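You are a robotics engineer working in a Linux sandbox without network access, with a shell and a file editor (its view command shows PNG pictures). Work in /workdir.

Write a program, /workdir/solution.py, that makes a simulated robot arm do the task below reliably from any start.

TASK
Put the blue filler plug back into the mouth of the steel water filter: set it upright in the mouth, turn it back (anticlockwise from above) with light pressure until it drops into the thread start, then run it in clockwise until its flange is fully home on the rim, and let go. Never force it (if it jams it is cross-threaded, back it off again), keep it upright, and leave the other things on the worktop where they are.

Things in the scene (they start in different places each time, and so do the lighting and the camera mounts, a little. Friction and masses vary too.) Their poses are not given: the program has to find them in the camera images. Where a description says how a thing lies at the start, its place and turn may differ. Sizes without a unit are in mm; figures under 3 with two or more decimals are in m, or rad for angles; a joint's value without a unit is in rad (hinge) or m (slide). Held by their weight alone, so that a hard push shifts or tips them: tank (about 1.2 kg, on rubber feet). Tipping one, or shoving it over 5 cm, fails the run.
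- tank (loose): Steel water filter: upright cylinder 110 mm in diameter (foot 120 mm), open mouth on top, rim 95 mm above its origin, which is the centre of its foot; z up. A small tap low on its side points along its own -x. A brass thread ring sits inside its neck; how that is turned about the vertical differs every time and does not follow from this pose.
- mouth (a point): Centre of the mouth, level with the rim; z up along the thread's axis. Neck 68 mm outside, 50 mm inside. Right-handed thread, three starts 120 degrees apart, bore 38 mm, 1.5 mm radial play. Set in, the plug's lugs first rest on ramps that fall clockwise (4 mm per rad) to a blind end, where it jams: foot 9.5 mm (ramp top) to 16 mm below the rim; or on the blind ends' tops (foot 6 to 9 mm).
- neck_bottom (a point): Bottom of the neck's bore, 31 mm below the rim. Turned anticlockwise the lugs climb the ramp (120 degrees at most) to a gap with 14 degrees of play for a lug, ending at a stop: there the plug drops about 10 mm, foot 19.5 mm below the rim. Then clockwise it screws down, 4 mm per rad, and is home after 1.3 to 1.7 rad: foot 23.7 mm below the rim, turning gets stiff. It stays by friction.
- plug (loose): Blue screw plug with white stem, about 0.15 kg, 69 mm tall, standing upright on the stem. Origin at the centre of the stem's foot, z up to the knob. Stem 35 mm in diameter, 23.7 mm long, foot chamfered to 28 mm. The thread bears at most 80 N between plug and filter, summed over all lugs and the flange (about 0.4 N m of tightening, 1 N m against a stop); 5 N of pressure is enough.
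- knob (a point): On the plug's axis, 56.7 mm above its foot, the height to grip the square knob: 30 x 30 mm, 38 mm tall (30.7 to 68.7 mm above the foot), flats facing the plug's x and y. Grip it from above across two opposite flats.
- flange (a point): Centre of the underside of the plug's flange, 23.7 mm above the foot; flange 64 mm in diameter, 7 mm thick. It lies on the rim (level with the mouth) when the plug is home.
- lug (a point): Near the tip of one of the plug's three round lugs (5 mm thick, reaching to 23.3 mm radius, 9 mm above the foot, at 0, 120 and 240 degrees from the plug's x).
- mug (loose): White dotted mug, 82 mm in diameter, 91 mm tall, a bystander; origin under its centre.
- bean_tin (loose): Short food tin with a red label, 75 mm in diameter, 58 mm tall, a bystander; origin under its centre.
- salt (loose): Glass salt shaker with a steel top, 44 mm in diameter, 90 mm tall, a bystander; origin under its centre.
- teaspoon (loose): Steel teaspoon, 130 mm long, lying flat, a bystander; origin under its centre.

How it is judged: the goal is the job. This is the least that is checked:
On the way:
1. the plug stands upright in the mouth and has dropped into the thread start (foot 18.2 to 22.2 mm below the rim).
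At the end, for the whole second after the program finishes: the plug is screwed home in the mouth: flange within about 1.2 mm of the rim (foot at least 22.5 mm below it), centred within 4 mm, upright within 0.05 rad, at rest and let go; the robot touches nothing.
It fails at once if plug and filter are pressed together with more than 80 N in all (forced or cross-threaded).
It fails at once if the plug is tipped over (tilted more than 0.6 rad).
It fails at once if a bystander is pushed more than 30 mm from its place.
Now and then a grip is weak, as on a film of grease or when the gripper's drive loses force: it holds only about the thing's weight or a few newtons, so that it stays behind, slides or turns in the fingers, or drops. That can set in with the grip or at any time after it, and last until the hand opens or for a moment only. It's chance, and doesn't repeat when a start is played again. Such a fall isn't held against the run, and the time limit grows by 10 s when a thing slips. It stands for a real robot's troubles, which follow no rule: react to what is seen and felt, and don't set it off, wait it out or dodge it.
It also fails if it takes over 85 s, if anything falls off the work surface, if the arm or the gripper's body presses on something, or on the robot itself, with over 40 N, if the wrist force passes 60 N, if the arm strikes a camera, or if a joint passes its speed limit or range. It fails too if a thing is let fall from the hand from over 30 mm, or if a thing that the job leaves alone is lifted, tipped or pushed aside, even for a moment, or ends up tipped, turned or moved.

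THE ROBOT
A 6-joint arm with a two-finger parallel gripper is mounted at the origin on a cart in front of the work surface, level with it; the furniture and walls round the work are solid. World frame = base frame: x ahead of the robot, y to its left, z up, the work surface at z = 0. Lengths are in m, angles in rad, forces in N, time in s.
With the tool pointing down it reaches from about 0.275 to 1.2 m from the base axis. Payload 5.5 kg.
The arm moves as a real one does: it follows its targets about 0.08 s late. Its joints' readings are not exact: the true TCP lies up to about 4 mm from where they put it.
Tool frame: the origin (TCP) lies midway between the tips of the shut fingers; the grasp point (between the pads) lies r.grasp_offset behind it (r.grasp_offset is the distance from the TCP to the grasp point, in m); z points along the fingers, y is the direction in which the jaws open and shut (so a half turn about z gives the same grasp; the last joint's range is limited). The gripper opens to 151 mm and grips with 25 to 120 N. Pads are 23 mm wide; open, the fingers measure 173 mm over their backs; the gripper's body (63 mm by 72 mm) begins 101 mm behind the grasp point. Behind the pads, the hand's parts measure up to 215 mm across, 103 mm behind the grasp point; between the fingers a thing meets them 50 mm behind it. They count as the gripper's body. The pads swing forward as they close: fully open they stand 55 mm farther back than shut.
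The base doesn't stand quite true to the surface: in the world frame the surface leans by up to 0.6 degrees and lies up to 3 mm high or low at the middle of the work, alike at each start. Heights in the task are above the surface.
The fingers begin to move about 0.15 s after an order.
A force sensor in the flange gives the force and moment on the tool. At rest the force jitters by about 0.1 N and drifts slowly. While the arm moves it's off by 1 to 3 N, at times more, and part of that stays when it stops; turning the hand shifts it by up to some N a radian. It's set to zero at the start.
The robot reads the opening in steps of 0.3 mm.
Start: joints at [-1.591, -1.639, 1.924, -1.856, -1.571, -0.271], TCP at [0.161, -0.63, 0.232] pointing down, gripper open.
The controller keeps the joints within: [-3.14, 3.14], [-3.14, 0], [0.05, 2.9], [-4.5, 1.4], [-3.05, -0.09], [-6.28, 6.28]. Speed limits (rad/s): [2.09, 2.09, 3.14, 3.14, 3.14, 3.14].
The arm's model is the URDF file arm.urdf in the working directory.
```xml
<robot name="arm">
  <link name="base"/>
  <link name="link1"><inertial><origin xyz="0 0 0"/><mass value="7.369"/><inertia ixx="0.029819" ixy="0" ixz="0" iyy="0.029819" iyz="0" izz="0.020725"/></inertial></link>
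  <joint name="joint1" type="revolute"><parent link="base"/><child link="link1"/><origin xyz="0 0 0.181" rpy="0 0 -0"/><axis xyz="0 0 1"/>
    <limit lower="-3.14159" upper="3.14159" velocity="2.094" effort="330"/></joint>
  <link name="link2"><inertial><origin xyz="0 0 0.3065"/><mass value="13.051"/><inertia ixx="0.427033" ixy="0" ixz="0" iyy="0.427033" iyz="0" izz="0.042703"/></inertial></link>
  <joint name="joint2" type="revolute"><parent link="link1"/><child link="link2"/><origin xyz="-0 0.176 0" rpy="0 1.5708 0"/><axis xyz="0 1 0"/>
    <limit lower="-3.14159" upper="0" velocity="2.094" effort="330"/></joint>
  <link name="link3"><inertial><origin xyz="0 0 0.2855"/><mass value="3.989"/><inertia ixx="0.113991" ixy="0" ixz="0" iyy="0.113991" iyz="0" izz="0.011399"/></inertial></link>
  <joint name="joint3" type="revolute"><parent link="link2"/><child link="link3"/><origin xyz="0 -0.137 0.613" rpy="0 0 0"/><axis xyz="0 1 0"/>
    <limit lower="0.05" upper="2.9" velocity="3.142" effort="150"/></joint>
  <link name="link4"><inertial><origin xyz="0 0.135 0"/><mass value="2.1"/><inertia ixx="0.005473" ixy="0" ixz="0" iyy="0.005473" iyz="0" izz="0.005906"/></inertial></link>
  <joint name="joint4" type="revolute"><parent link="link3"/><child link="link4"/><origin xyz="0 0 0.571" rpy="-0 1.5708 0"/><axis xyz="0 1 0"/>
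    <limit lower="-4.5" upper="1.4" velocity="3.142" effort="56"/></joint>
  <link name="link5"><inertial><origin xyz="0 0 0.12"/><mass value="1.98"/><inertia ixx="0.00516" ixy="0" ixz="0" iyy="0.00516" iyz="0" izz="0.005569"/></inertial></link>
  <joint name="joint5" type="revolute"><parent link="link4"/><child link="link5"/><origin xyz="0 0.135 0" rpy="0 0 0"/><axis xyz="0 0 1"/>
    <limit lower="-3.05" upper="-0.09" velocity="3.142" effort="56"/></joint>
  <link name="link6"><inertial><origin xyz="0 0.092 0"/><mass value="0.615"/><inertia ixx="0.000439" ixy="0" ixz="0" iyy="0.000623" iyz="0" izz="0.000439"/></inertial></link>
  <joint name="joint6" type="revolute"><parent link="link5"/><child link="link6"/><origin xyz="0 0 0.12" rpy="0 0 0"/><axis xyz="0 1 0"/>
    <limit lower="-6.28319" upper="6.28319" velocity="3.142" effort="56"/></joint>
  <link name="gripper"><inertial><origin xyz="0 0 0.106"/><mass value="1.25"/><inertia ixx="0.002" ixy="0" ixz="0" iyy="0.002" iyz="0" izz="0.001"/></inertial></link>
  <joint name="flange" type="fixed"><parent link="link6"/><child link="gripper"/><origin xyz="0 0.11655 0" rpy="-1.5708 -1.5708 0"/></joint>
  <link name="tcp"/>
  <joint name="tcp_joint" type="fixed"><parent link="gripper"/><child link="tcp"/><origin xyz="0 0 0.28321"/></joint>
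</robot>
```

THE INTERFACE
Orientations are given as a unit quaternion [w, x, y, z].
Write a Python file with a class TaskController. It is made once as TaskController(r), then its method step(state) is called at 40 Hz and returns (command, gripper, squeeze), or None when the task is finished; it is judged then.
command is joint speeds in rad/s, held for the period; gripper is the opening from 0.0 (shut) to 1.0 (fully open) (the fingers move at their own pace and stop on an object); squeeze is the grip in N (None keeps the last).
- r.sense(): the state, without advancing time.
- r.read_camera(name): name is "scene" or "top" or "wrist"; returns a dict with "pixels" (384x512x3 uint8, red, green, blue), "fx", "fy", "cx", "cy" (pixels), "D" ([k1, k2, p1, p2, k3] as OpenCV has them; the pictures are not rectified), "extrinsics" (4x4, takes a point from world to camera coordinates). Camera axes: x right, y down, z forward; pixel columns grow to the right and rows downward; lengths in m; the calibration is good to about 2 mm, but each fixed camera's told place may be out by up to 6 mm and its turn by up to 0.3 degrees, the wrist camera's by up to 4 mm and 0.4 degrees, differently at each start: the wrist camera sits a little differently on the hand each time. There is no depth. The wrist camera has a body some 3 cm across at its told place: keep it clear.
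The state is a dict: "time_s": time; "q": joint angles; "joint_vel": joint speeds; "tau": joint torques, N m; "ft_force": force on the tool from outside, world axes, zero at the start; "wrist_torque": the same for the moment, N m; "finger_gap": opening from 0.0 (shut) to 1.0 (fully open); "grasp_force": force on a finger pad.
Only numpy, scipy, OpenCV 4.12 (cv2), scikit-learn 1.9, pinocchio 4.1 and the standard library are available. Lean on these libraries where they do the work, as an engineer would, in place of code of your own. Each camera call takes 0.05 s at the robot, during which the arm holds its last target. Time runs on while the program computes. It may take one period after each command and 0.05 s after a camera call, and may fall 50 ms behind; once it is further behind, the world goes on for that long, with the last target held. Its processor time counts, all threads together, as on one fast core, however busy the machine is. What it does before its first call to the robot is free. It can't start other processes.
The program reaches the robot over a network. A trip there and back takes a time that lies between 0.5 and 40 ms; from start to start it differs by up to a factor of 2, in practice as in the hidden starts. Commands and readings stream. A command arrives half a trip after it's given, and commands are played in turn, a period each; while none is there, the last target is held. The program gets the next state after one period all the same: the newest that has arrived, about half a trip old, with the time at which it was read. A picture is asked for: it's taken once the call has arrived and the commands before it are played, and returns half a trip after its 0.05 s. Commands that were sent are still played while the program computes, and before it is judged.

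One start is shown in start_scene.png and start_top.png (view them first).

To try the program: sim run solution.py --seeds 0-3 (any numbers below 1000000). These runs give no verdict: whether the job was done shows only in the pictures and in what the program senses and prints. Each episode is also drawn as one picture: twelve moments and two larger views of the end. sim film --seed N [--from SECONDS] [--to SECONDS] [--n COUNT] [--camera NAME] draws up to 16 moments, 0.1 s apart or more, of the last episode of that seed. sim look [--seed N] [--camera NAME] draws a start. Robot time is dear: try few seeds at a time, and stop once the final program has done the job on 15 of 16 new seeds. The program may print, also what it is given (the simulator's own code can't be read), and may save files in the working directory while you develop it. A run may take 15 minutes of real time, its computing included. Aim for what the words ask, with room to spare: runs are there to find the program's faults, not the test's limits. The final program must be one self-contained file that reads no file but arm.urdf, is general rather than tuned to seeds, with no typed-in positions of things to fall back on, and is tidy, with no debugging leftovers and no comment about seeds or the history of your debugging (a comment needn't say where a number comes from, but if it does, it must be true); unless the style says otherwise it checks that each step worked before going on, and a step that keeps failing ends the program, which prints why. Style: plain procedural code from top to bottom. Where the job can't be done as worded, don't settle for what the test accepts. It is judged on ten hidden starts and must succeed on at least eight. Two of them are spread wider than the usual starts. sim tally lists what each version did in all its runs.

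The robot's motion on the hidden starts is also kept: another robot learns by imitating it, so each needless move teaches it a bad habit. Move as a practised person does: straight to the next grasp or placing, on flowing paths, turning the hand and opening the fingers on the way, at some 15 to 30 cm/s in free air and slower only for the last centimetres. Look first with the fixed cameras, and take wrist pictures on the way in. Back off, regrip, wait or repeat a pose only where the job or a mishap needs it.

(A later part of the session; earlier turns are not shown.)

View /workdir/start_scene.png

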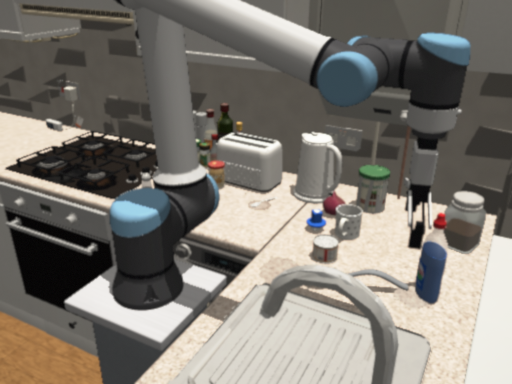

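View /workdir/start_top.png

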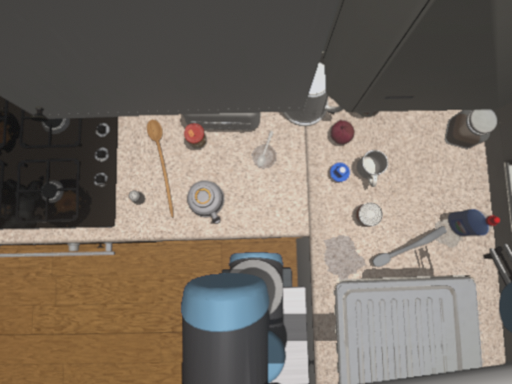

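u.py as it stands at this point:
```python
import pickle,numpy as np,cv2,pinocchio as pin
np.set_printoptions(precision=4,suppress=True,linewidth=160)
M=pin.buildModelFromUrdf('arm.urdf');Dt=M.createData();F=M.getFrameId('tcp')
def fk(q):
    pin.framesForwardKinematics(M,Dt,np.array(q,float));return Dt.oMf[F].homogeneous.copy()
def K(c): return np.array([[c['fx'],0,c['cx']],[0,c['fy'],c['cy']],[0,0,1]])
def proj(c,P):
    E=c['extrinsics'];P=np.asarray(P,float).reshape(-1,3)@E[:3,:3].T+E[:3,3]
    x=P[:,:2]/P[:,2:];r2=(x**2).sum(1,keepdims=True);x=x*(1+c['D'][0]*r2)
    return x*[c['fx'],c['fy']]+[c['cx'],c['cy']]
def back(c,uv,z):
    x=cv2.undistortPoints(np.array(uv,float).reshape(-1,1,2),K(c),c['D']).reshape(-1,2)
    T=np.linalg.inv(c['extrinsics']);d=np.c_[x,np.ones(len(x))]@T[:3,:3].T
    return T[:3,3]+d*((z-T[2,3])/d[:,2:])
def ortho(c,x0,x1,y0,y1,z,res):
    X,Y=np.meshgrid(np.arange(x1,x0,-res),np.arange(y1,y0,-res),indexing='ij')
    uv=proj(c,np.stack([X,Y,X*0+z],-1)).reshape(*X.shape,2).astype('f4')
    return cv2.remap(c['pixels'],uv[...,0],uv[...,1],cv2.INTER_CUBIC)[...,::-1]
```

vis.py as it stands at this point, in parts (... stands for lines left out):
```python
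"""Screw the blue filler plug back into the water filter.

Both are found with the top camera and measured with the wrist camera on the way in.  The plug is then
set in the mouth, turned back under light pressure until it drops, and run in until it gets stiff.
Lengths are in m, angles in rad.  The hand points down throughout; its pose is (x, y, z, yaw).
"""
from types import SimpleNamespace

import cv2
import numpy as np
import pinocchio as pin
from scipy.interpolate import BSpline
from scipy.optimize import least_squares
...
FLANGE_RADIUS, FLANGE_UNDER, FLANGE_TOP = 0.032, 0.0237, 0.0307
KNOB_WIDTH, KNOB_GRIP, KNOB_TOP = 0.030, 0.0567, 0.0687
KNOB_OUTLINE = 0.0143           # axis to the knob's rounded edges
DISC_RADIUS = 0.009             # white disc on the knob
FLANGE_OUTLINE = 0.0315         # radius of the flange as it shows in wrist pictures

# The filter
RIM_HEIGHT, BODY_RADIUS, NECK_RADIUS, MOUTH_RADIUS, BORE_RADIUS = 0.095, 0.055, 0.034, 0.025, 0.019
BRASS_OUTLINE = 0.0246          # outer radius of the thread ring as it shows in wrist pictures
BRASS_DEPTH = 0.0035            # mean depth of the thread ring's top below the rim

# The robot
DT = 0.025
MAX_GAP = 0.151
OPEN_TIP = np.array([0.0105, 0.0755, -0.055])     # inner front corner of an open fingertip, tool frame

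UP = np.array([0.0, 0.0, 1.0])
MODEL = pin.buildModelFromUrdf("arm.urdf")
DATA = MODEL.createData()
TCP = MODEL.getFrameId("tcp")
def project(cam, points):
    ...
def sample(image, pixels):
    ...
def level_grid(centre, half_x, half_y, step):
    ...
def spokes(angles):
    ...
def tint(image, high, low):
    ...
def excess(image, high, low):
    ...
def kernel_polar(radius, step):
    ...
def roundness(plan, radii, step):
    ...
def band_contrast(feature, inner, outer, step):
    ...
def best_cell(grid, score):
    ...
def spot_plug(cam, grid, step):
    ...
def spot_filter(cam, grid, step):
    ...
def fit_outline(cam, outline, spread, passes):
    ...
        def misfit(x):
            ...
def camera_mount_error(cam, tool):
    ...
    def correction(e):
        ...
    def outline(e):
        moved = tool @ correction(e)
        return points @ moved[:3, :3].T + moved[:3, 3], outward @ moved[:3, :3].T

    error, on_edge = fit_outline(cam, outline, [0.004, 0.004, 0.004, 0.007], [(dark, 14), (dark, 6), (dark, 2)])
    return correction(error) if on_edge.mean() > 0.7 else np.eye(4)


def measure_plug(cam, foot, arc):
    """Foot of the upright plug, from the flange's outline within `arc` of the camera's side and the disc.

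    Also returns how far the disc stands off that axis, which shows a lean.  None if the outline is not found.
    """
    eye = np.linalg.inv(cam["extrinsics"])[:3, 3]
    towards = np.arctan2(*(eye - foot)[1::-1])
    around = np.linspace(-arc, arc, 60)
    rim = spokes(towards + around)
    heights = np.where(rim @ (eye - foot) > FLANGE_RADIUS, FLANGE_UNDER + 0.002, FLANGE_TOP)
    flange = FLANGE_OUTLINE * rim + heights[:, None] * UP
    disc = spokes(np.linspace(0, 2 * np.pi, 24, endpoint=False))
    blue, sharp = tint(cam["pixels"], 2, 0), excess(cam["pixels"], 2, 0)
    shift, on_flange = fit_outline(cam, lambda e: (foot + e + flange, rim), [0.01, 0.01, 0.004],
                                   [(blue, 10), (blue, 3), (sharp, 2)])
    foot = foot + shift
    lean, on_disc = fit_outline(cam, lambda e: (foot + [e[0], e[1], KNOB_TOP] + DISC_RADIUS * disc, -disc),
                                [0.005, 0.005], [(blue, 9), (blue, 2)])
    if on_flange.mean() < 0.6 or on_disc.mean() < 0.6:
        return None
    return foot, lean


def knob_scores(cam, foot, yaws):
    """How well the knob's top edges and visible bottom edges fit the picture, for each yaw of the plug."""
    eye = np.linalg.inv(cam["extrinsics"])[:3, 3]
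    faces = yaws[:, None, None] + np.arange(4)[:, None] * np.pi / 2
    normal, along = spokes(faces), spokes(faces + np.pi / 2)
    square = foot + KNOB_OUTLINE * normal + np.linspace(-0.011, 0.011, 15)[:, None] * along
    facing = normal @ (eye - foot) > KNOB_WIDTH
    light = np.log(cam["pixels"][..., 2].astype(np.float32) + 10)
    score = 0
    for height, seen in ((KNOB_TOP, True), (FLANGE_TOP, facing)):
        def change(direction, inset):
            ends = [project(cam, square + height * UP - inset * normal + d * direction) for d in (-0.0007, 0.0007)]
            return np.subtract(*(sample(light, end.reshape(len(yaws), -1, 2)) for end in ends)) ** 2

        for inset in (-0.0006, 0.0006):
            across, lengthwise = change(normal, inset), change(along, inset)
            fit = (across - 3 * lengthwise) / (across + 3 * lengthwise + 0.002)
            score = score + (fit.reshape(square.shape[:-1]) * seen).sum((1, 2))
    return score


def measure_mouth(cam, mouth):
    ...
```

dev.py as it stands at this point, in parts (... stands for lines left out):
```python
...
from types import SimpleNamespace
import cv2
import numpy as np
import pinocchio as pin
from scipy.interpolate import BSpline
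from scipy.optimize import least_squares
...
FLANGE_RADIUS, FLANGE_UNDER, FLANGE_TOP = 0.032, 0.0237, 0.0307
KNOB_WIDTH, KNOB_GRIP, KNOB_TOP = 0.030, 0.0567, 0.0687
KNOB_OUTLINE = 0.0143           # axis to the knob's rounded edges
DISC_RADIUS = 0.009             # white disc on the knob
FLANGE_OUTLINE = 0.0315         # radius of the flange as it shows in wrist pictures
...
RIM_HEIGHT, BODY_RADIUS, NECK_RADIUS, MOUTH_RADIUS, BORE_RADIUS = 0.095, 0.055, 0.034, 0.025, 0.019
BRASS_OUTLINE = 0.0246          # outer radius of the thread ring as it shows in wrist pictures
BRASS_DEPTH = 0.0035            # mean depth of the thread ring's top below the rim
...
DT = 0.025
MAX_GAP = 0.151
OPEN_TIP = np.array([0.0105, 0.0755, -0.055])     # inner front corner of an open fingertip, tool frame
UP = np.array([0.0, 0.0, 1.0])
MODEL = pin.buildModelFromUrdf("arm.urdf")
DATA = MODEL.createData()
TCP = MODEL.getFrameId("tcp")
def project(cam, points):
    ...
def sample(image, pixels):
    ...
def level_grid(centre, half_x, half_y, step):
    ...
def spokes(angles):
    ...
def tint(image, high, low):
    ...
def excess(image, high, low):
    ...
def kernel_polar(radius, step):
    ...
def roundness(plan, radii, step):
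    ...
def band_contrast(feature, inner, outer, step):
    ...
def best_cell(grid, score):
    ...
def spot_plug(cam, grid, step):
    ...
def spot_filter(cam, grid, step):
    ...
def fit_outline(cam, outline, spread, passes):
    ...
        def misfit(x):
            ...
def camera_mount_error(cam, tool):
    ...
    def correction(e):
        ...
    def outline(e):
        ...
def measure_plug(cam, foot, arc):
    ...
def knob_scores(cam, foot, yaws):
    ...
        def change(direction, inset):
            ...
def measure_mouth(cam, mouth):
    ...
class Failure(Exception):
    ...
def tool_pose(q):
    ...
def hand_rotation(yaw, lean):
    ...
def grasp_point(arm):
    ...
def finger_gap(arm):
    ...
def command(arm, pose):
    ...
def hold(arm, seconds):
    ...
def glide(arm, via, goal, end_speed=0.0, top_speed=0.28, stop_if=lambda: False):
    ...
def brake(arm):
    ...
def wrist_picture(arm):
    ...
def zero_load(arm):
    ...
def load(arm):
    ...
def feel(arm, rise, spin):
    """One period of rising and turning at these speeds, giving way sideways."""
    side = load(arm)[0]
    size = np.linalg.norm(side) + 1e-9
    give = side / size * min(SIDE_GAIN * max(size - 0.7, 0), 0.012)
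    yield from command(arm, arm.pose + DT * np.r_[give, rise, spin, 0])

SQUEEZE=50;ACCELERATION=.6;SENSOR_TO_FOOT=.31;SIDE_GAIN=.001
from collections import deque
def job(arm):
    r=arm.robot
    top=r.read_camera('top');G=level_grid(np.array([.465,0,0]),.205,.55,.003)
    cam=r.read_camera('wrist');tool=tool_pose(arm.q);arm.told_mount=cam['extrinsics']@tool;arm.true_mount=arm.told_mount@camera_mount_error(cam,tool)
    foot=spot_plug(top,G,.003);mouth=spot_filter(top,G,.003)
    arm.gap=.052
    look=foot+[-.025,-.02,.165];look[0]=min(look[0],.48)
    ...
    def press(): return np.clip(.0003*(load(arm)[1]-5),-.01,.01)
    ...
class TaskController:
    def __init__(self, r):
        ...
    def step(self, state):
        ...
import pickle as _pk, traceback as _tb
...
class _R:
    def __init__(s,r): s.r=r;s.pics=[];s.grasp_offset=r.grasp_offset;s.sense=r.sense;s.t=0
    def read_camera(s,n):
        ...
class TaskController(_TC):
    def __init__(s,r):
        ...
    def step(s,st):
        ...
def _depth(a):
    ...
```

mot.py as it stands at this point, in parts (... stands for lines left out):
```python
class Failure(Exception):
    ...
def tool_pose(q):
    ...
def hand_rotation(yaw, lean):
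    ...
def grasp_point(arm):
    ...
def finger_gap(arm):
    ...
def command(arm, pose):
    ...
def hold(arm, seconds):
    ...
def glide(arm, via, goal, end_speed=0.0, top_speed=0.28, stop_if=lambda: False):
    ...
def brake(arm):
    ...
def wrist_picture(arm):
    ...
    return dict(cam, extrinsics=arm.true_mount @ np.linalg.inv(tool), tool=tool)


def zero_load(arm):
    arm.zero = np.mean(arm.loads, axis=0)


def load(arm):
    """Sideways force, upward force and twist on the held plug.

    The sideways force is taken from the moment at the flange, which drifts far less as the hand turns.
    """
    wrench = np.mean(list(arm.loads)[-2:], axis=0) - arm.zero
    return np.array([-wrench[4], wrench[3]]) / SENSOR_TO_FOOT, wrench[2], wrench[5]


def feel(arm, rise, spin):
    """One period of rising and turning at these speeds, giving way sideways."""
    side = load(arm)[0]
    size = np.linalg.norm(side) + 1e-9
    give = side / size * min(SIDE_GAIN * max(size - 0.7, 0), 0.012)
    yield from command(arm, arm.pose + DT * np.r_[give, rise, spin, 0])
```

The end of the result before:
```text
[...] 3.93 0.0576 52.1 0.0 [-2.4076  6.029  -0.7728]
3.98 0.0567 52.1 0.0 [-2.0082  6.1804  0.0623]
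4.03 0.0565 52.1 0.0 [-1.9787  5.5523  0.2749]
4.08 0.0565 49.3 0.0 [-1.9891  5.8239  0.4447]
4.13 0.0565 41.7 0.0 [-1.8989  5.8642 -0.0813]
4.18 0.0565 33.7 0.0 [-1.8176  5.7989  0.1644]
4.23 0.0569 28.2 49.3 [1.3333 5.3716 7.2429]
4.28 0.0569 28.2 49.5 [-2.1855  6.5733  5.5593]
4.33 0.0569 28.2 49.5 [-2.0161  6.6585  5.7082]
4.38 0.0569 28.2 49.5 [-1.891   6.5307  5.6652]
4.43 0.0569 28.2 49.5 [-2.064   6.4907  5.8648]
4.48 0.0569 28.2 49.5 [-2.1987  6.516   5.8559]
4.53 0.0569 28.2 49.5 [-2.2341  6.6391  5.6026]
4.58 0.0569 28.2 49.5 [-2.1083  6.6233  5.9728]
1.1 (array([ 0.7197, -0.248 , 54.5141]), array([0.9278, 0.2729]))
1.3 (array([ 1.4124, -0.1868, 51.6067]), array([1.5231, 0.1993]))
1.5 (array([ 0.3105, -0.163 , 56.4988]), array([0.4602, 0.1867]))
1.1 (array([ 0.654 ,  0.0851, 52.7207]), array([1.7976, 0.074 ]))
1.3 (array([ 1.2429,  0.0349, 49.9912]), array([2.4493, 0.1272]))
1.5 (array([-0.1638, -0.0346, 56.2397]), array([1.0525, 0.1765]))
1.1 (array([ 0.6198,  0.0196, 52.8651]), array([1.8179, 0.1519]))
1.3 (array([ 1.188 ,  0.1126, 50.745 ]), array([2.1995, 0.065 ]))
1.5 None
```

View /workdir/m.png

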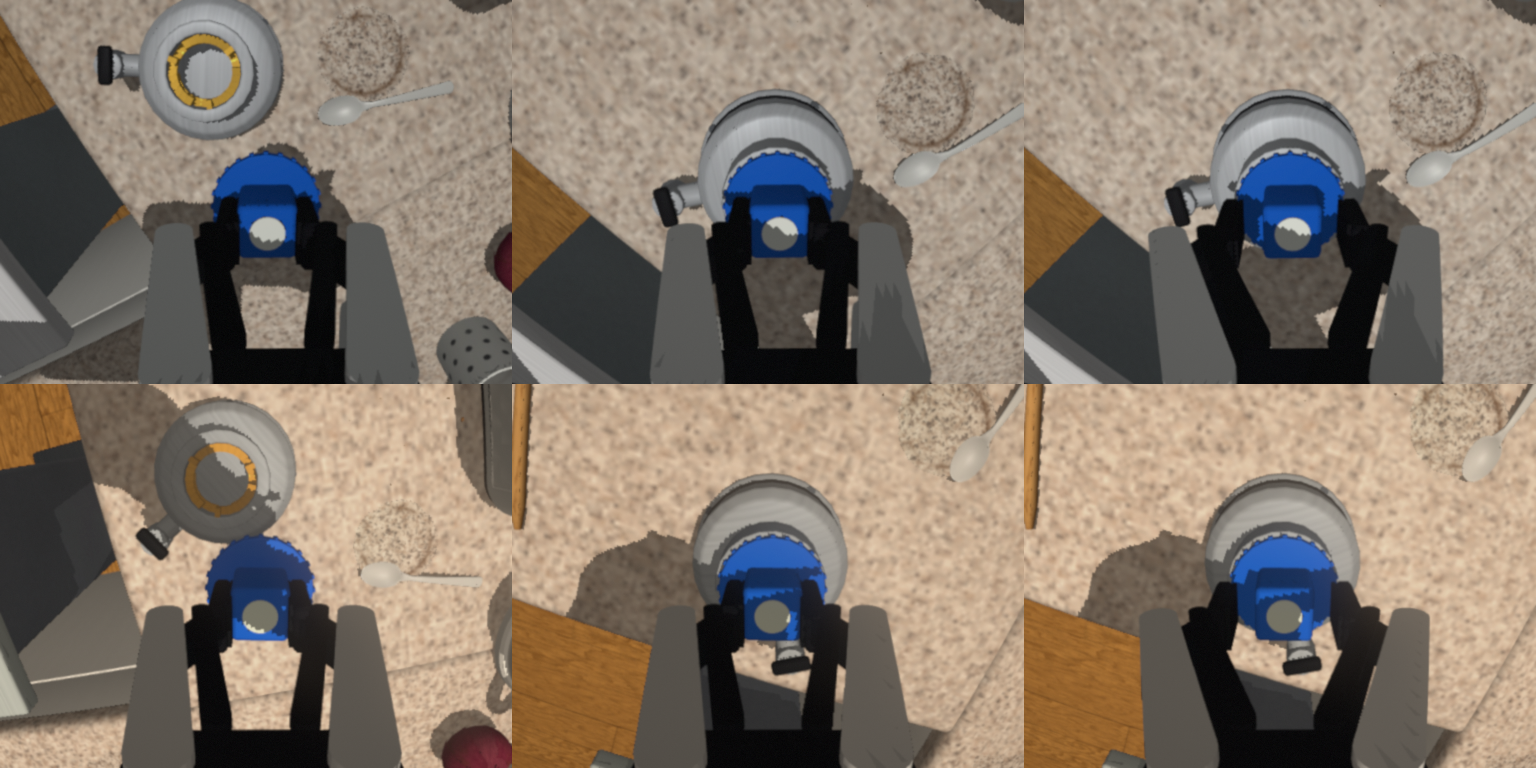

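```bash
cd /workdir; python3 - <<'E'
s=open('vis.py').read()+open('mot.py').read()
def rep(a,b):
    global s
    assert s.count(a)==1,a
    s=s.replace(a,b)
rep('from types import','from collections import deque\nfrom types import')
rep('''The hand points down throughout; its pose is (x, y, z, yaw).''','''Anticlockwise from above is positive.''')
a=s.index("# The robot\n");b=s.index("UP = np")
s=s[:a]+'''THREAD_LEAD = 0.004             # per rad, on the ramps and in the thread
LUG_DEPTH, RAMP_END_DEPTH, START_DEPTH, HOME_DEPTH = 0.006, 0.016, 0.0195, 0.0237     # foot below the rim

# The robot
DT = 0.025
MAX_GAP, READY_GAP = 0.151, 0.052
OPEN_TIP = np.array([0.0105, 0.0755, -0.055])     # inner front corner of an open fingertip, tool frame
SENSOR_TO_GRASP = 0.265
WRIST_TO_GRASP = 0.38
WRIST_MAX_X = 0.52              # any farther ahead, the wrist would meet the wall cupboards
ACCELERATION = 0.6
VIEW_YAW = 0.5                  # camera ahead of the hand, its view clear of the arm

# Handling
SQUEEZE = 50.0                  # N
PRESSURE = 5.0                  # N
SNUG_TORQUE = 0.15              # N m
STOP_TORQUE = 0.07              # N m
PRESS_GAIN, SIDE_GAIN = 0.0004, 0.0012     # m/s per N
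TOUCH_SPEED = 0.008
SLIP = 0.002
TRIES = 4

'''+s[b:]
rep("BRASS_DEPTH = 0.0035            # mean depth of the thread ring's top below the rim\n\n","BRASS_DEPTH = 0.0035            # mean depth of the thread ring's top below the rim\n")
rep('def measure_plug(cam, foot, arc):','def measure_plug(cam, foot, arc, height_spread):')
rep('[0.01, 0.01, 0.004],','[0.01, 0.01, height_spread],')
rep("on_disc.mean() < 0.6","on_disc.mean() < 0.5")
rep('''def knob_scores(cam, foot, yaws):
    """How well the knob's top edges and visible bottom edges fit the picture, for each yaw of the plug."""
''','''def measure_knob_yaw(cam, foot, near):
    """The direction of a knob flat nearest to `near`, from the knob's top edges and visible bottom edges."""
    yaws = near + np.radians(np.arange(-45, 45, 1.5))
''')
rep('''.sum((1, 2))
    return score
''','''.sum((1, 2))
    return yaws[score.argmax()]
''')
a=s.index("def load(arm)")
s=s[:a]+'''def load(arm):
    """Sideways force, upward force and twist on the held plug.

    The sideways force is taken from the moment at the sensor, which drifts far less as the hand turns.
    """
    _, _, up, mx, my, mz = np.mean(list(arm.loads)[-2:], axis=0) - arm.zero
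    x, y, z = SENSOR_TO_GRASP * hand_rotation(*arm.pose[3:])[:, 2] - KNOB_GRIP * UP
    side = np.array([my + x * up, y * up - mx]) / z
    return side, up, mz - x * side[1] + y * side[0]


def feel(arm, rise, spin):
    """One period of rising and turning at these speeds, giving way sideways."""
    side = load(arm)[0]
    size = np.linalg.norm(side) + 1e-9
    give = side / size * np.clip(SIDE_GAIN * (size - 0.8), 0, 0.012)
    spin = np.clip(spin, min(arm.velocity[3] - 0.12, 0), max(arm.velocity[3] + 0.12, 0))
    yield from command(arm, arm.pose + DT * np.r_[give, rise, spin, 0])


def pressing_speed(up):
    """Rising speed that brings the pressure to its light value."""
    return PRESS_GAIN * (up - PRESSURE)


def foot_depth(arm):
    """How far the held plug's foot is below the rim."""
    return arm.mouth[2] - grasp_point(arm)[2] + arm.hang


def grip_is_firm(arm):
    return arm.state["grasp_force"] > 0.4 * SQUEEZE and abs(finger_gap(arm) - arm.grip_gap) < 0.001


def plug_in_hand(arm, cam, hang):
    """Level offsets of the flange and the disc from the grasp point, along and across the camera's side,
    were the foot `hang` below it.  None if the plug is not seen there."""
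    grasp = cam["tool"][:3, 3] - arm.robot.grasp_offset * cam["tool"][:3, 2]
    seen = measure_plug(cam, grasp - hang * UP, 1.2, 1e-5)
    if seen is None:
        return None
    flange = (seen[0] - grasp)[:2]
    ahead = cam["tool"][:2, 0] / np.linalg.norm(cam["tool"][:2, 0])
    return np.array([flange, flange + seen[1]]) @ np.array([ahead, [-ahead[1], ahead[0]]]).T


def check_slip(arm, cam):
    """Bring the plug's height in the hand up to date from a picture.  True if it has moved since the grip."""
    eye = np.linalg.inv(cam["extrinsics"])[:3, 3] - cam["tool"][:3, 3] + arm.robot.grasp_offset * cam["tool"][:3, 2]
    for hang in arm.hang + np.array([0, 0.012, 0.024, -0.009]):
        seen = plug_in_hand(arm, cam, hang)
        if seen is not None:
            flange_shift, disc_shift = (seen - arm.grip_view)[:, 0]
            arm.hang = hang + disc_shift * (eye[2] + hang - KNOB_TOP) / np.linalg.norm(eye[:2])
            return abs(arm.hang - KNOB_GRIP) > SLIP or abs(disc_shift - flange_shift) > SLIP
    return True


# ---------------------------------------------------------------- the steps of the job

def worktop_grid():
    """Candidate places on the worktop between the arm's inner reach and the cupboards, 3 mm apart."""
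    return level_grid(np.array([0.46, 0.0, 0.0]), 0.21, 0.54, 0.003)


def survey(arm):
    """Find plug and filter from above, and check how the wrist camera sits.  Returns the plug's rough foot."""
    for _ in range(TRIES):
        top = arm.robot.read_camera("top")
        foot, arm.mouth = spot_plug(top, worktop_grid(), 0.003), spot_filter(top, worktop_grid(), 0.003)
        if foot is not None and arm.mouth is not None:
            break
    else:
        raise Failure("the top camera does not show both the plug and the filter")
    cam, tool = arm.robot.read_camera("wrist"), tool_pose(arm.q)
    arm.told_mount = cam["extrinsics"] @ tool
    arm.true_mount = arm.told_mount @ camera_mount_error(cam, tool)
    return foot


def hand_pose(point, yaw):
    """The pose at a point, leaning back just enough to keep the wrist off the cupboards."""
    lean = max(point[0] - WRIST_MAX_X, 0) / (WRIST_TO_GRASP * max(np.cos(yaw), 0.5))
    return np.r_[point, yaw, min(lean, 0.25)]


def approach(arm, foot):
    """Sweep in to where the wrist camera has a good view of the plug, setting the fingers on the way."""
    arm.gap = READY_GAP
    way = foot[:2] - arm.pose[:2]
    way = np.r_[way / max(np.linalg.norm(way), 0.15), 0]
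    look = foot - 0.03 * way + 0.165 * UP
    look[0] = min(look[0], WRIST_MAX_X - 0.03)
    yaw, lean = hand_pose(foot, VIEW_YAW if foot[0] < WRIST_MAX_X - 0.01 else 0.1)[3:]
    yield from glide(arm, [look - 0.07 * way + 0.04 * UP], np.r_[look, yaw, lean], end_speed=0.08)


def sight_plug(arm, foot, near_yaw):
    """Foot and knob yaw of the standing plug near a rough place, from a wrist picture.  None if not seen."""
    cam = wrist_picture(arm)
    rough = spot_plug(cam, level_grid(foot, 0.06, 0.06, 0.0015), 0.0015)
    seen = None if rough is None else measure_plug(cam, rough, 2.2, 0.004)
    if seen is None or np.linalg.norm(seen[1]) > 0.005:
        return None
    return seen[0], measure_knob_yaw(cam, seen[0], near_yaw)


def close_hand(arm):
    """Grip the knob and note how the plug sits in the hand.  True if it is held across its flats."""
    arm.gap, arm.hang = 0.0, KNOB_GRIP
    for _ in range(40):
        arm.grip_gap = finger_gap(arm)
        yield from hold(arm, DT)
        if grip_is_firm(arm) and abs(finger_gap(arm) - KNOB_WIDTH) < 0.003:
            arm.grip_view = plug_in_hand(arm, wrist_picture(arm), arm.hang)
            arm.grip_gap = finger_gap(arm)
            return arm.grip_view is not None
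    return False


def open_hand(arm):
    arm.gap = READY_GAP
    for _ in range(40):
        if finger_gap(arm) > READY_GAP - 0.008:
            return
        yield from hold(arm, DT)
    raise Failure("the fingers do not open")


def grip_knob(arm, foot, yaw):
    """Come down over the knob, taking a closer look on the way, and grip it.  True if it is held."""
    if arm.pose[2] > foot[2] + 0.12:
        yield from glide(arm, [foot + 0.125 * UP], hand_pose(foot + 0.1 * UP, yaw), end_speed=0.06)
        seen = measure_plug(wrist_picture(arm), foot, 2.0, 0.003)
        foot = foot if seen is None else seen[0]
    else:
        yield from glide(arm, [], hand_pose(foot + 0.1 * UP, yaw))
    zero_load(arm)
    arrived = yield from glide(arm, [foot + 0.08 * UP], hand_pose(foot + KNOB_GRIP * UP, yaw), top_speed=0.1,
                               stop_if=lambda: load(arm)[1] > 10)
    return arrived and (yield from close_hand(arm))


def back_away(arm, height):
    """Let go and rise until the grasp point is this high."""
    yield from open_hand(arm)
    yield from glide(arm, [], np.r_[arm.pose[:2], height, arm.pose[3:]])


def carry(arm):
    """Lift the gripped plug and bring it over the mouth.  False if it stayed behind or was lost."""
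    start = arm.pose

    def lost():
        return finger_gap(arm) < KNOB_WIDTH - 0.006

    yield from glide(arm, [], start + np.r_[0.012 * UP, 0, 0], end_speed=0.08)
    if not grip_is_firm(arm) or check_slip(arm, wrist_picture(arm)):
        print("The plug slips as it is lifted: setting it down to grip again.")
        yield from brake(arm)
        yield from glide(arm, [], start + np.r_[np.clip(arm.hang - KNOB_GRIP, 0, 0.012) * UP, 0, 0])
        return False

    bearing = np.arctan2(*(arm.mouth - start[:3])[1::-1])
    bearing += 2 * np.pi * (bearing < -np.pi / 2)
    yaw = np.clip(start[3], bearing - 0.45, bearing + 0.45)
    look = arm.mouth - 0.078 * spokes(np.array(bearing)) + (KNOB_GRIP + 0.027) * UP
    look[0] = min(look[0], WRIST_MAX_X - 0.02)
    via = [np.r_[start[:2], look[2] - 0.05], np.r_[start[:2], look[2]]]
    if not (yield from glide(arm, via, np.r_[look, yaw, start[4]], end_speed=0.07, stop_if=lost)):
        print("The plug was lost on the way.")
        return False

    for _ in range(TRIES):
        cam = wrist_picture(arm)
        mouth = measure_mouth(cam, arm.mouth)
        if mouth is not None:
            break
        yield from glide(arm, [], arm.pose + np.r_[0.01 * UP, 0.2, 0])
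    else:
        raise Failure("the wrist camera does not show the filter's mouth")
    arm.seen_z = mouth[2]
    arm.mouth[:2] = mouth[:2]
    check_slip(arm, cam)
    along, across = arm.grip_view[0]
    offset = along * spokes(arm.pose[3]) + across * spokes(arm.pose[3] + np.pi / 2)
    over = arm.mouth - offset + (arm.hang + 0.005) * UP
    return (yield from glide(arm, [np.r_[over[:2], max(arm.pose[2], over[2] + 0.015)]], np.r_[over, arm.pose[3:]],
                             end_speed=0.025, stop_if=lost))


def set_in(arm):
    """Lower the plug until its lugs bear.  False if its foot stays caught on the rim."""
    for _ in range(7):
        yield from feel_free(arm)
    zero_load(arm)
    caught = 0
    while caught < 60:
        up, depth = load(arm)[1], foot_depth(arm)
        if up > 2 and depth > LUG_DEPTH - 0.002 or depth > HOME_DEPTH:
            return True
        caught += up > 2
        speed = 0.02 if depth < LUG_DEPTH - 0.004 else TOUCH_SPEED
        yield from feel(arm, pressing_speed(up) if up > 2 else -speed, 0)
    return False


def feel_free(arm):
    yield from command(arm, arm.pose - np.r_[0.02 * DT * UP, 0, 0])


def turn_back(arm):
    """Turn anticlockwise under light pressure until the plug has dropped and stands at the stop.

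    A fall off a blind end's top is told from the thread start by the ramp that follows in place of a stop.
    """
    end_yaw = arm.pose[3] + 3.0
    free_twist = load(arm)[2]
    at_stop, unloaded, seated = False, 0, 0
    while grip_is_firm(arm) and arm.pose[3] < end_yaw and seated < 30:
        (_, up, twist), depth = load(arm), foot_depth(arm)
        resistance = free_twist - twist - 0.012 * max(up, 0)
        free_twist -= np.clip(resistance, -1, 1) * min(0.1 * abs(arm.velocity[3]) * DT / (abs(resistance) + 1e-9), 1)
        at_stop = at_stop or resistance > STOP_TORQUE
        unloaded = unloaded + 1 if up < 2 else 0
        seated = seated + 1 if at_stop and up > 3 else 0
        if depth > HOME_DEPTH:
            break
        if seated >= 3 and depth > (RAMP_END_DEPTH + START_DEPTH) / 2 - 0.001:
            return True
        if at_stop:
            spin = -0.15 if resistance > STOP_TORQUE else 0.0
        else:
            spin = np.interp(up, [1.0, 3.0], [0.2, 0.9 if depth < RAMP_END_DEPTH + 0.001 else 0.3])
        rise = pressing_speed(up) + THREAD_LEAD * max(arm.velocity[3], 0) * (not unloaded)
        if unloaded > 2:
            rise = -min(0.002 * unloaded, 0.016 if depth < RAMP_END_DEPTH - 0.003 else TOUCH_SPEED)
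        yield from feel(arm, rise, spin)
        at_stop = at_stop and (depth > RAMP_END_DEPTH or resistance > 0 or unloaded > 0)
    return False


def run_in(arm, top_spin):
    """Turn clockwise, following the thread down, until it gets stiff.  False if it never does."""
    end_yaw = arm.pose[3] - 2.4
    free_twist, stiff = max(load(arm)[2], arm.free_twist), 0
    while grip_is_firm(arm) and arm.pose[3] > end_yaw:
        (_, up, twist), depth = load(arm), foot_depth(arm)
        resistance = twist - free_twist
        stiff = stiff + 1 if resistance > SNUG_TORQUE else 0
        if stiff >= 2:
            return True
        if depth < HOME_DEPTH - 0.0005:
            free_twist += np.clip(resistance, *np.array([-0.1, 0.1]) * abs(arm.velocity[3]) * DT)
        spin = min(np.interp(depth, [HOME_DEPTH - 0.0015, HOME_DEPTH - 0.0003], [top_spin, 0.5]),
                   np.interp(resistance, [0.05, SNUG_TORQUE], [top_spin, 0.12]))
        follow = START_DEPTH + 0.0002 < depth < HOME_DEPTH - 0.0005
        yield from feel(arm, pressing_speed(up) + THREAD_LEAD * arm.velocity[3] * follow, -spin)
    return False


def regrip_in_mouth(arm):
    """Leave the plug standing in the mouth, look at it and take a fresh grip."""
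    for _ in range(TRIES):
        foot = arm.mouth - RAMP_END_DEPTH * UP
        yield from back_away(arm, foot[2] + 0.115)
        seen = sight_plug(arm, foot, np.clip(arm.pose[3], 0.5, 2.0))
        if seen is not None and (yield from grip_knob(arm, *seen)):
            arm.zero[2] = arm.loads[-1][2] - PRESSURE if False else arm.zero[2]
            return
    raise Failure("the plug cannot be gripped again in the mouth")


def job(arm):
    foot = survey(arm)
    yield from approach(arm, foot)
    seen = sight_plug(arm, foot, arm.pose[3])
    assert (yield from grip_knob(arm, *seen))
    arm.mouth[2] = arm.pose[2] - KNOB_GRIP + RIM_HEIGHT
    assert (yield from carry(arm))
    assert (yield from set_in(arm))
    arm.free_twist = 0
    assert (yield from turn_back(arm))
    slip = check_slip(arm, wrist_picture(arm))
    print('start', foot_depth(arm), arm.seen_z, arm.mouth, arm.hang, slip, arm.grip_view.ravel(), arm.pose)
    arm.mouth[2] += START_DEPTH - foot_depth(arm); y0=arm.pose[3]
    arm.free_twist = load(arm)[2] + .08
    assert (yield from run_in(arm, 1.0))
    slip = check_slip(arm, wrist_picture(arm))
    print('home', foot_depth(arm), arm.hang, slip, y0-arm.pose[3], load(arm))
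    yield from back_away(arm, arm.pose[2] + 0.06)


class TaskController:
    def __init__(self, r):
        state = r.sense()
        tool = tool_pose(state["q"])
        pose = np.r_[tool[:3, 3] - r.grasp_offset * tool[:3, 2], np.arctan2(tool[1, 0], tool[0, 0]), 0.0]
        self.arm = SimpleNamespace(robot=r, state=state, q=state["q"].copy(), pose=pose, velocity=np.zeros(5),
                                   gap=MAX_GAP, loads=deque(maxlen=6), zero=np.zeros(6))
        self.script = job(self.arm)

    def step(self, state):
        self.arm.state = state
        self.arm.loads.append(np.r_[state["ft_force"], state["wrist_torque"]])
        try:
            return next(self.script, None)
        except Failure as reason:
            print(f"Giving up: {reason}.")
            return None
'''
open('solution.py','w').write(s)
E
sed -i 's/a.depth() if hasattr(a,.depth.) else depth(a)/foot_depth(a)/' logw.py; cat solution.py logw.py > dev.py; sim run dev.py --seeds 2-5
```

```text
seed 2: ran (11.49 s)
  peaks (forces smoothed over 0.04 s; joint_speed as a share of its limit): {'wrist_N': 9.44, 'joint_speed': 0.39}
  printed:
    start 0.017299891823725287 0.09183772052411954 [0.4209 0.1549 0.0937] 0.05673617797329864 False [0.0002 0.0001 0.0006 0.    ] [0.4216 0.1548 0.1327 1.7585 0.    ]
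    home 0.01948992232265099 0.056721952074904276 False 0.06299999999999772 (array([-0.4208, -0.4591]), np.float64(5.5761150816408485), np.float64(-0.0313790021763796))
    d/r_44034.pkl
seed 3: ran (5.38 s)
  peaks (forces smoothed over 0.04 s; joint_speed as a share of its limit): {'wrist_N': 34.91, 'joint_speed': 0.37}
  printed:
    Traceback (most recent call last):
      File "/workdir/dev.py", line 666, in step
        try: out=super().step(st)
                 ~~~~~~~~~~~~^^^^
      File "/workdir/dev.py", line 648, in step
        return next(self.script, None)
      File "/workdir/dev.py", line 621, in job
        assert (yield from carry(arm))
                ^^^^^^^^^^^^^^^^^^^^^
    AssertionError
    The plug slips as it is lifted: setting it down to grip again.
    d/r_19851.pkl
seed 4: ran (15.28 s)
  peaks (forces smoothed over 0.04 s; joint_speed as a share of its limit): {'wrist_N': 8.48, 'joint_speed': 0.56}
  printed:
    start 0.01828926669127428 0.09400966600367885 [0.4563 0.0595 0.0935] 0.05679619579173261 False [ 0.0003 -0.      0.0009 -0.    ] [0.4573 0.0608 0.1314 2.7043 0.    ]
    home 0.02337838504458737 0.05661647670475469 False 1.7411436104340194 (array([-2.4783, -0.6781]), np.float64(5.168589065906497), np.float64(0.1706365463938977))
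    d/r_52283.pkl
seed 5: ran (14.41 s)
  peaks (forces smoothed over 0.04 s; joint_speed as a share of its limit): {'wrist_N': 7.88, 'joint_speed': 0.34}
  printed:
    start 0.01736183326706122 0.0936483545902521 [0.4447 0.0662 0.092 ] 0.056817020433743946 False [ 0.0002  0.0001  0.0006 -0.    ] [0.4452 0.0661 0.1313 1.8075 0.    ]
    home 0.02377545814638922 0.05676623894275562 False 1.8078072663390237 (array([-2.4952,  2.9315]), np.float64(6.915012127543278), np.float64(0.20744389749628447))
    d/r_81563.pkl
seed 2 drawn, picture: /workdir/pics/film_20_2.png
seed 3 drawn, picture: /workdir/pics/film_20_3.png
seed 4 drawn, picture: /workdir/pics/film_20_4.png
seed 5 drawn, picture: /workdir/pics/film_20_5.png
4 run
```

```bash
cd /workdir; python3 pl.py 44034 19851:3:6 52283:6:13.6 81563:6:12.8; python3 -c "
from u import *
d=pickle.load(open('d/r_19851.pkl','rb'))
for l in d['log'][-50:]: print(round(l['time_s'],2),l['phase'],l['gp'][2].round(4),l['pose'][2].round(4),round(l['finger_gap']*151,1),round(l['grasp_force'],1),l['ft_force'])
cv2.imwrite('m2.png',np.hstack([p['pixels'][...,::-1] for p in d['pics'][-3:]]))"
```

View /workdir/m.png

View /workdir/m2.png

```text
2.81 grip_knob/glide 0.0789 0.0693 52.1 0.0 [-1.2138 -0.9901 -0.2772]
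2.83 grip_knob/glide 0.0764 0.0669 52.1 0.0 [-1.411  -0.4332  0.3533]
2.86 grip_knob/glide 0.074 0.0644 52.1 0.0 [-1.0938 -1.0672 -0.0353]
2.88 grip_knob/glide 0.0716 0.0622 52.1 0.0 [-1.8597 -1.3856 -0.2179]
2.91 grip_knob/glide 0.0691 0.0602 52.1 0.0 [-2.1567 -0.6886 -1.5112]
2.93 grip_knob/glide 0.0667 0.0586 52.1 0.0 [-1.5839 -0.6122 -0.7565]
2.96 grip_knob/glide 0.0644 0.0574 52.1 0.0 [-1.0202 -1.0696 -1.0409]
2.98 grip_knob/glide 0.0623 0.0565 52.1 0.0 [-1.4357 -0.9174 -1.2212]
3.01 grip_knob/glide 0.0604 0.0561 52.1 0.0 [-1.8703 -1.0722 -1.3691]
3.03 grip_knob/glide 0.0589 0.0558 52.1 0.0 [-1.609  -0.9434 -1.576 ]
3.06 grip_knob/close_hand/hold 0.0577 0.0558 52.1 0.0 [-2.0393 -0.7186 -1.285 ]
3.08 grip_knob/close_hand/hold 0.0568 0.0558 52.1 0.0 [-2.3282 -0.461  -1.5802]
3.11 grip_knob/close_hand/hold 0.0562 0.0558 52.1 0.0 [-1.82   -0.3449 -1.5714]
3.13 grip_knob/close_hand/hold 0.0559 0.0558 52.1 0.0 [-1.7726 -0.8639 -0.8529]
3.16 grip_knob/close_hand/hold 0.0558 0.0558 52.1 0.0 [-1.5044 -0.8561 -0.7881]
3.18 grip_knob/close_hand/hold 0.0557 0.0558 52.1 0.0 [-1.0972 -0.9508 -0.1365]
3.21 grip_knob/close_hand/hold 0.0557 0.0558 52.1 0.0 [-1.6454 -0.9185 -0.5676]
3.23 grip_knob/close_hand/hold 0.0557 0.0558 49.3 0.0 [-1.6372 -1.3279 -0.4547]
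3.26 grip_knob/close_hand/hold 0.0557 0.0558 45.7 0.0 [-1.4479 -0.9941 -0.0575]
3.28 grip_knob/close_hand/hold 0.0558 0.0558 41.7 0.0 [-1.5404 -1.0608 -0.2068]
3.31 grip_knob/close_hand/hold 0.0558 0.0558 37.7 0.0 [-1.5611 -0.7542  0.006 ]
3.33 grip_knob/close_hand/hold 0.0558 0.0558 33.7 0.0 [-1.426  -0.9886 -0.0847]
3.36 grip_knob/close_hand/hold 0.0558 0.0558 29.7 9.0 [-1.264  -0.5709  3.919 ]
3.38 grip_knob/close_hand/hold 0.0561 0.0558 28.2 49.6 [ 0.7589 -2.7202  6.3864]
3.41 carry/glide 0.0562 0.056 28.2 49.6 [-1.5392 -0.5044  3.8195]
3.48 carry/glide 0.0562 0.0564 28.2 49.7 [-1.192  -0.6202  4.1941]
3.51 carry/glide 0.0562 0.0572 28.2 49.5 [-1.2108 -0.7962  2.9539]
3.53 carry/glide 0.0563 0.0583 28.2 50.3 [-1.3294 -1.0947 -0.6797]
3.56 carry/glide 0.0564 0.0598 28.2 50.2 [-2.0729 -0.7117 -2.5883]
3.58 carry/glide 0.0568 0.0615 28.2 50.2 [-2.4539 -0.3262 -3.3569]
3.61 carry/glide 0.0575 0.0636 29.1 24.8 [-2.3966 -0.3448 -3.0564]
3.63 carry/glide 0.0586 0.0658 29.7 10.3 [-1.4672 -0.919  -3.4082]
3.66 carry/glide 0.06 0.0678 29.7 6.1 [-1.7971 -0.8322 -2.0625]
3.68 carry/brake 0.0617 0.0691 29.7 5.6 [-1.1602 -1.0488 -1.5398]
3.71 carry/brake 0.0636 0.0698 29.7 4.9 [-1.9005  0.052  -1.2779]
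3.73 carry/brake 0.0656 0.0698 29.7 4.7 [-1.6041 -0.2813  0.1039]
3.76 carry/glide 0.0672 0.0696 29.7 4.5 [-1.7416 -0.0013  0.247 ]
3.78 carry/glide 0.0685 0.0691 29.7 4.4 [-1.5611 -0.6922  0.8614]
3.81 carry/glide 0.0692 0.0683 29.7 4.3 [-1.3461  0.0431  0.1998]
3.83 carry/glide 0.0695 0.0672 29.7 4.3 [-1.6972 -0.1831 -0.0515]
3.86 carry/glide 0.0694 0.0657 29.7 4.5 [-2.3548 -0.0012  0.5843]
3.88 carry/glide 0.0689 0.0638 29.7 4.5 [-1.6919 -0.1244  0.7337]
3.91 carry/glide 0.0681 0.0618 29.7 4.7 [-1.7463  0.2637  0.9187]
3.93 carry/glide 0.0669 0.06 29.7 4.8 [-1.3885  0.0936  1.4768]
3.96 carry/glide 0.0654 0.0585 29.7 5.0 [-1.6192 -0.2518  1.2263]
3.98 carry/glide 0.0636 0.0573 29.7 5.1 [-1.8831 -0.7586  0.8639]
4.01 carry/glide 0.0619 0.0565 29.7 5.3 [-1.2929 -1.0513  0.4754]
4.03 carry/glide 0.0602 0.056 29.7 4.8 [-1.2099 -1.3766 -0.3288]
4.06 carry/glide 0.0588 0.0558 29.7 4.7 [-1.162  -1.8707  0.0234]
4.08  0.0577 0.0558 30.0 4.7 [-1.7446 -0.9605 -0.1397]
```

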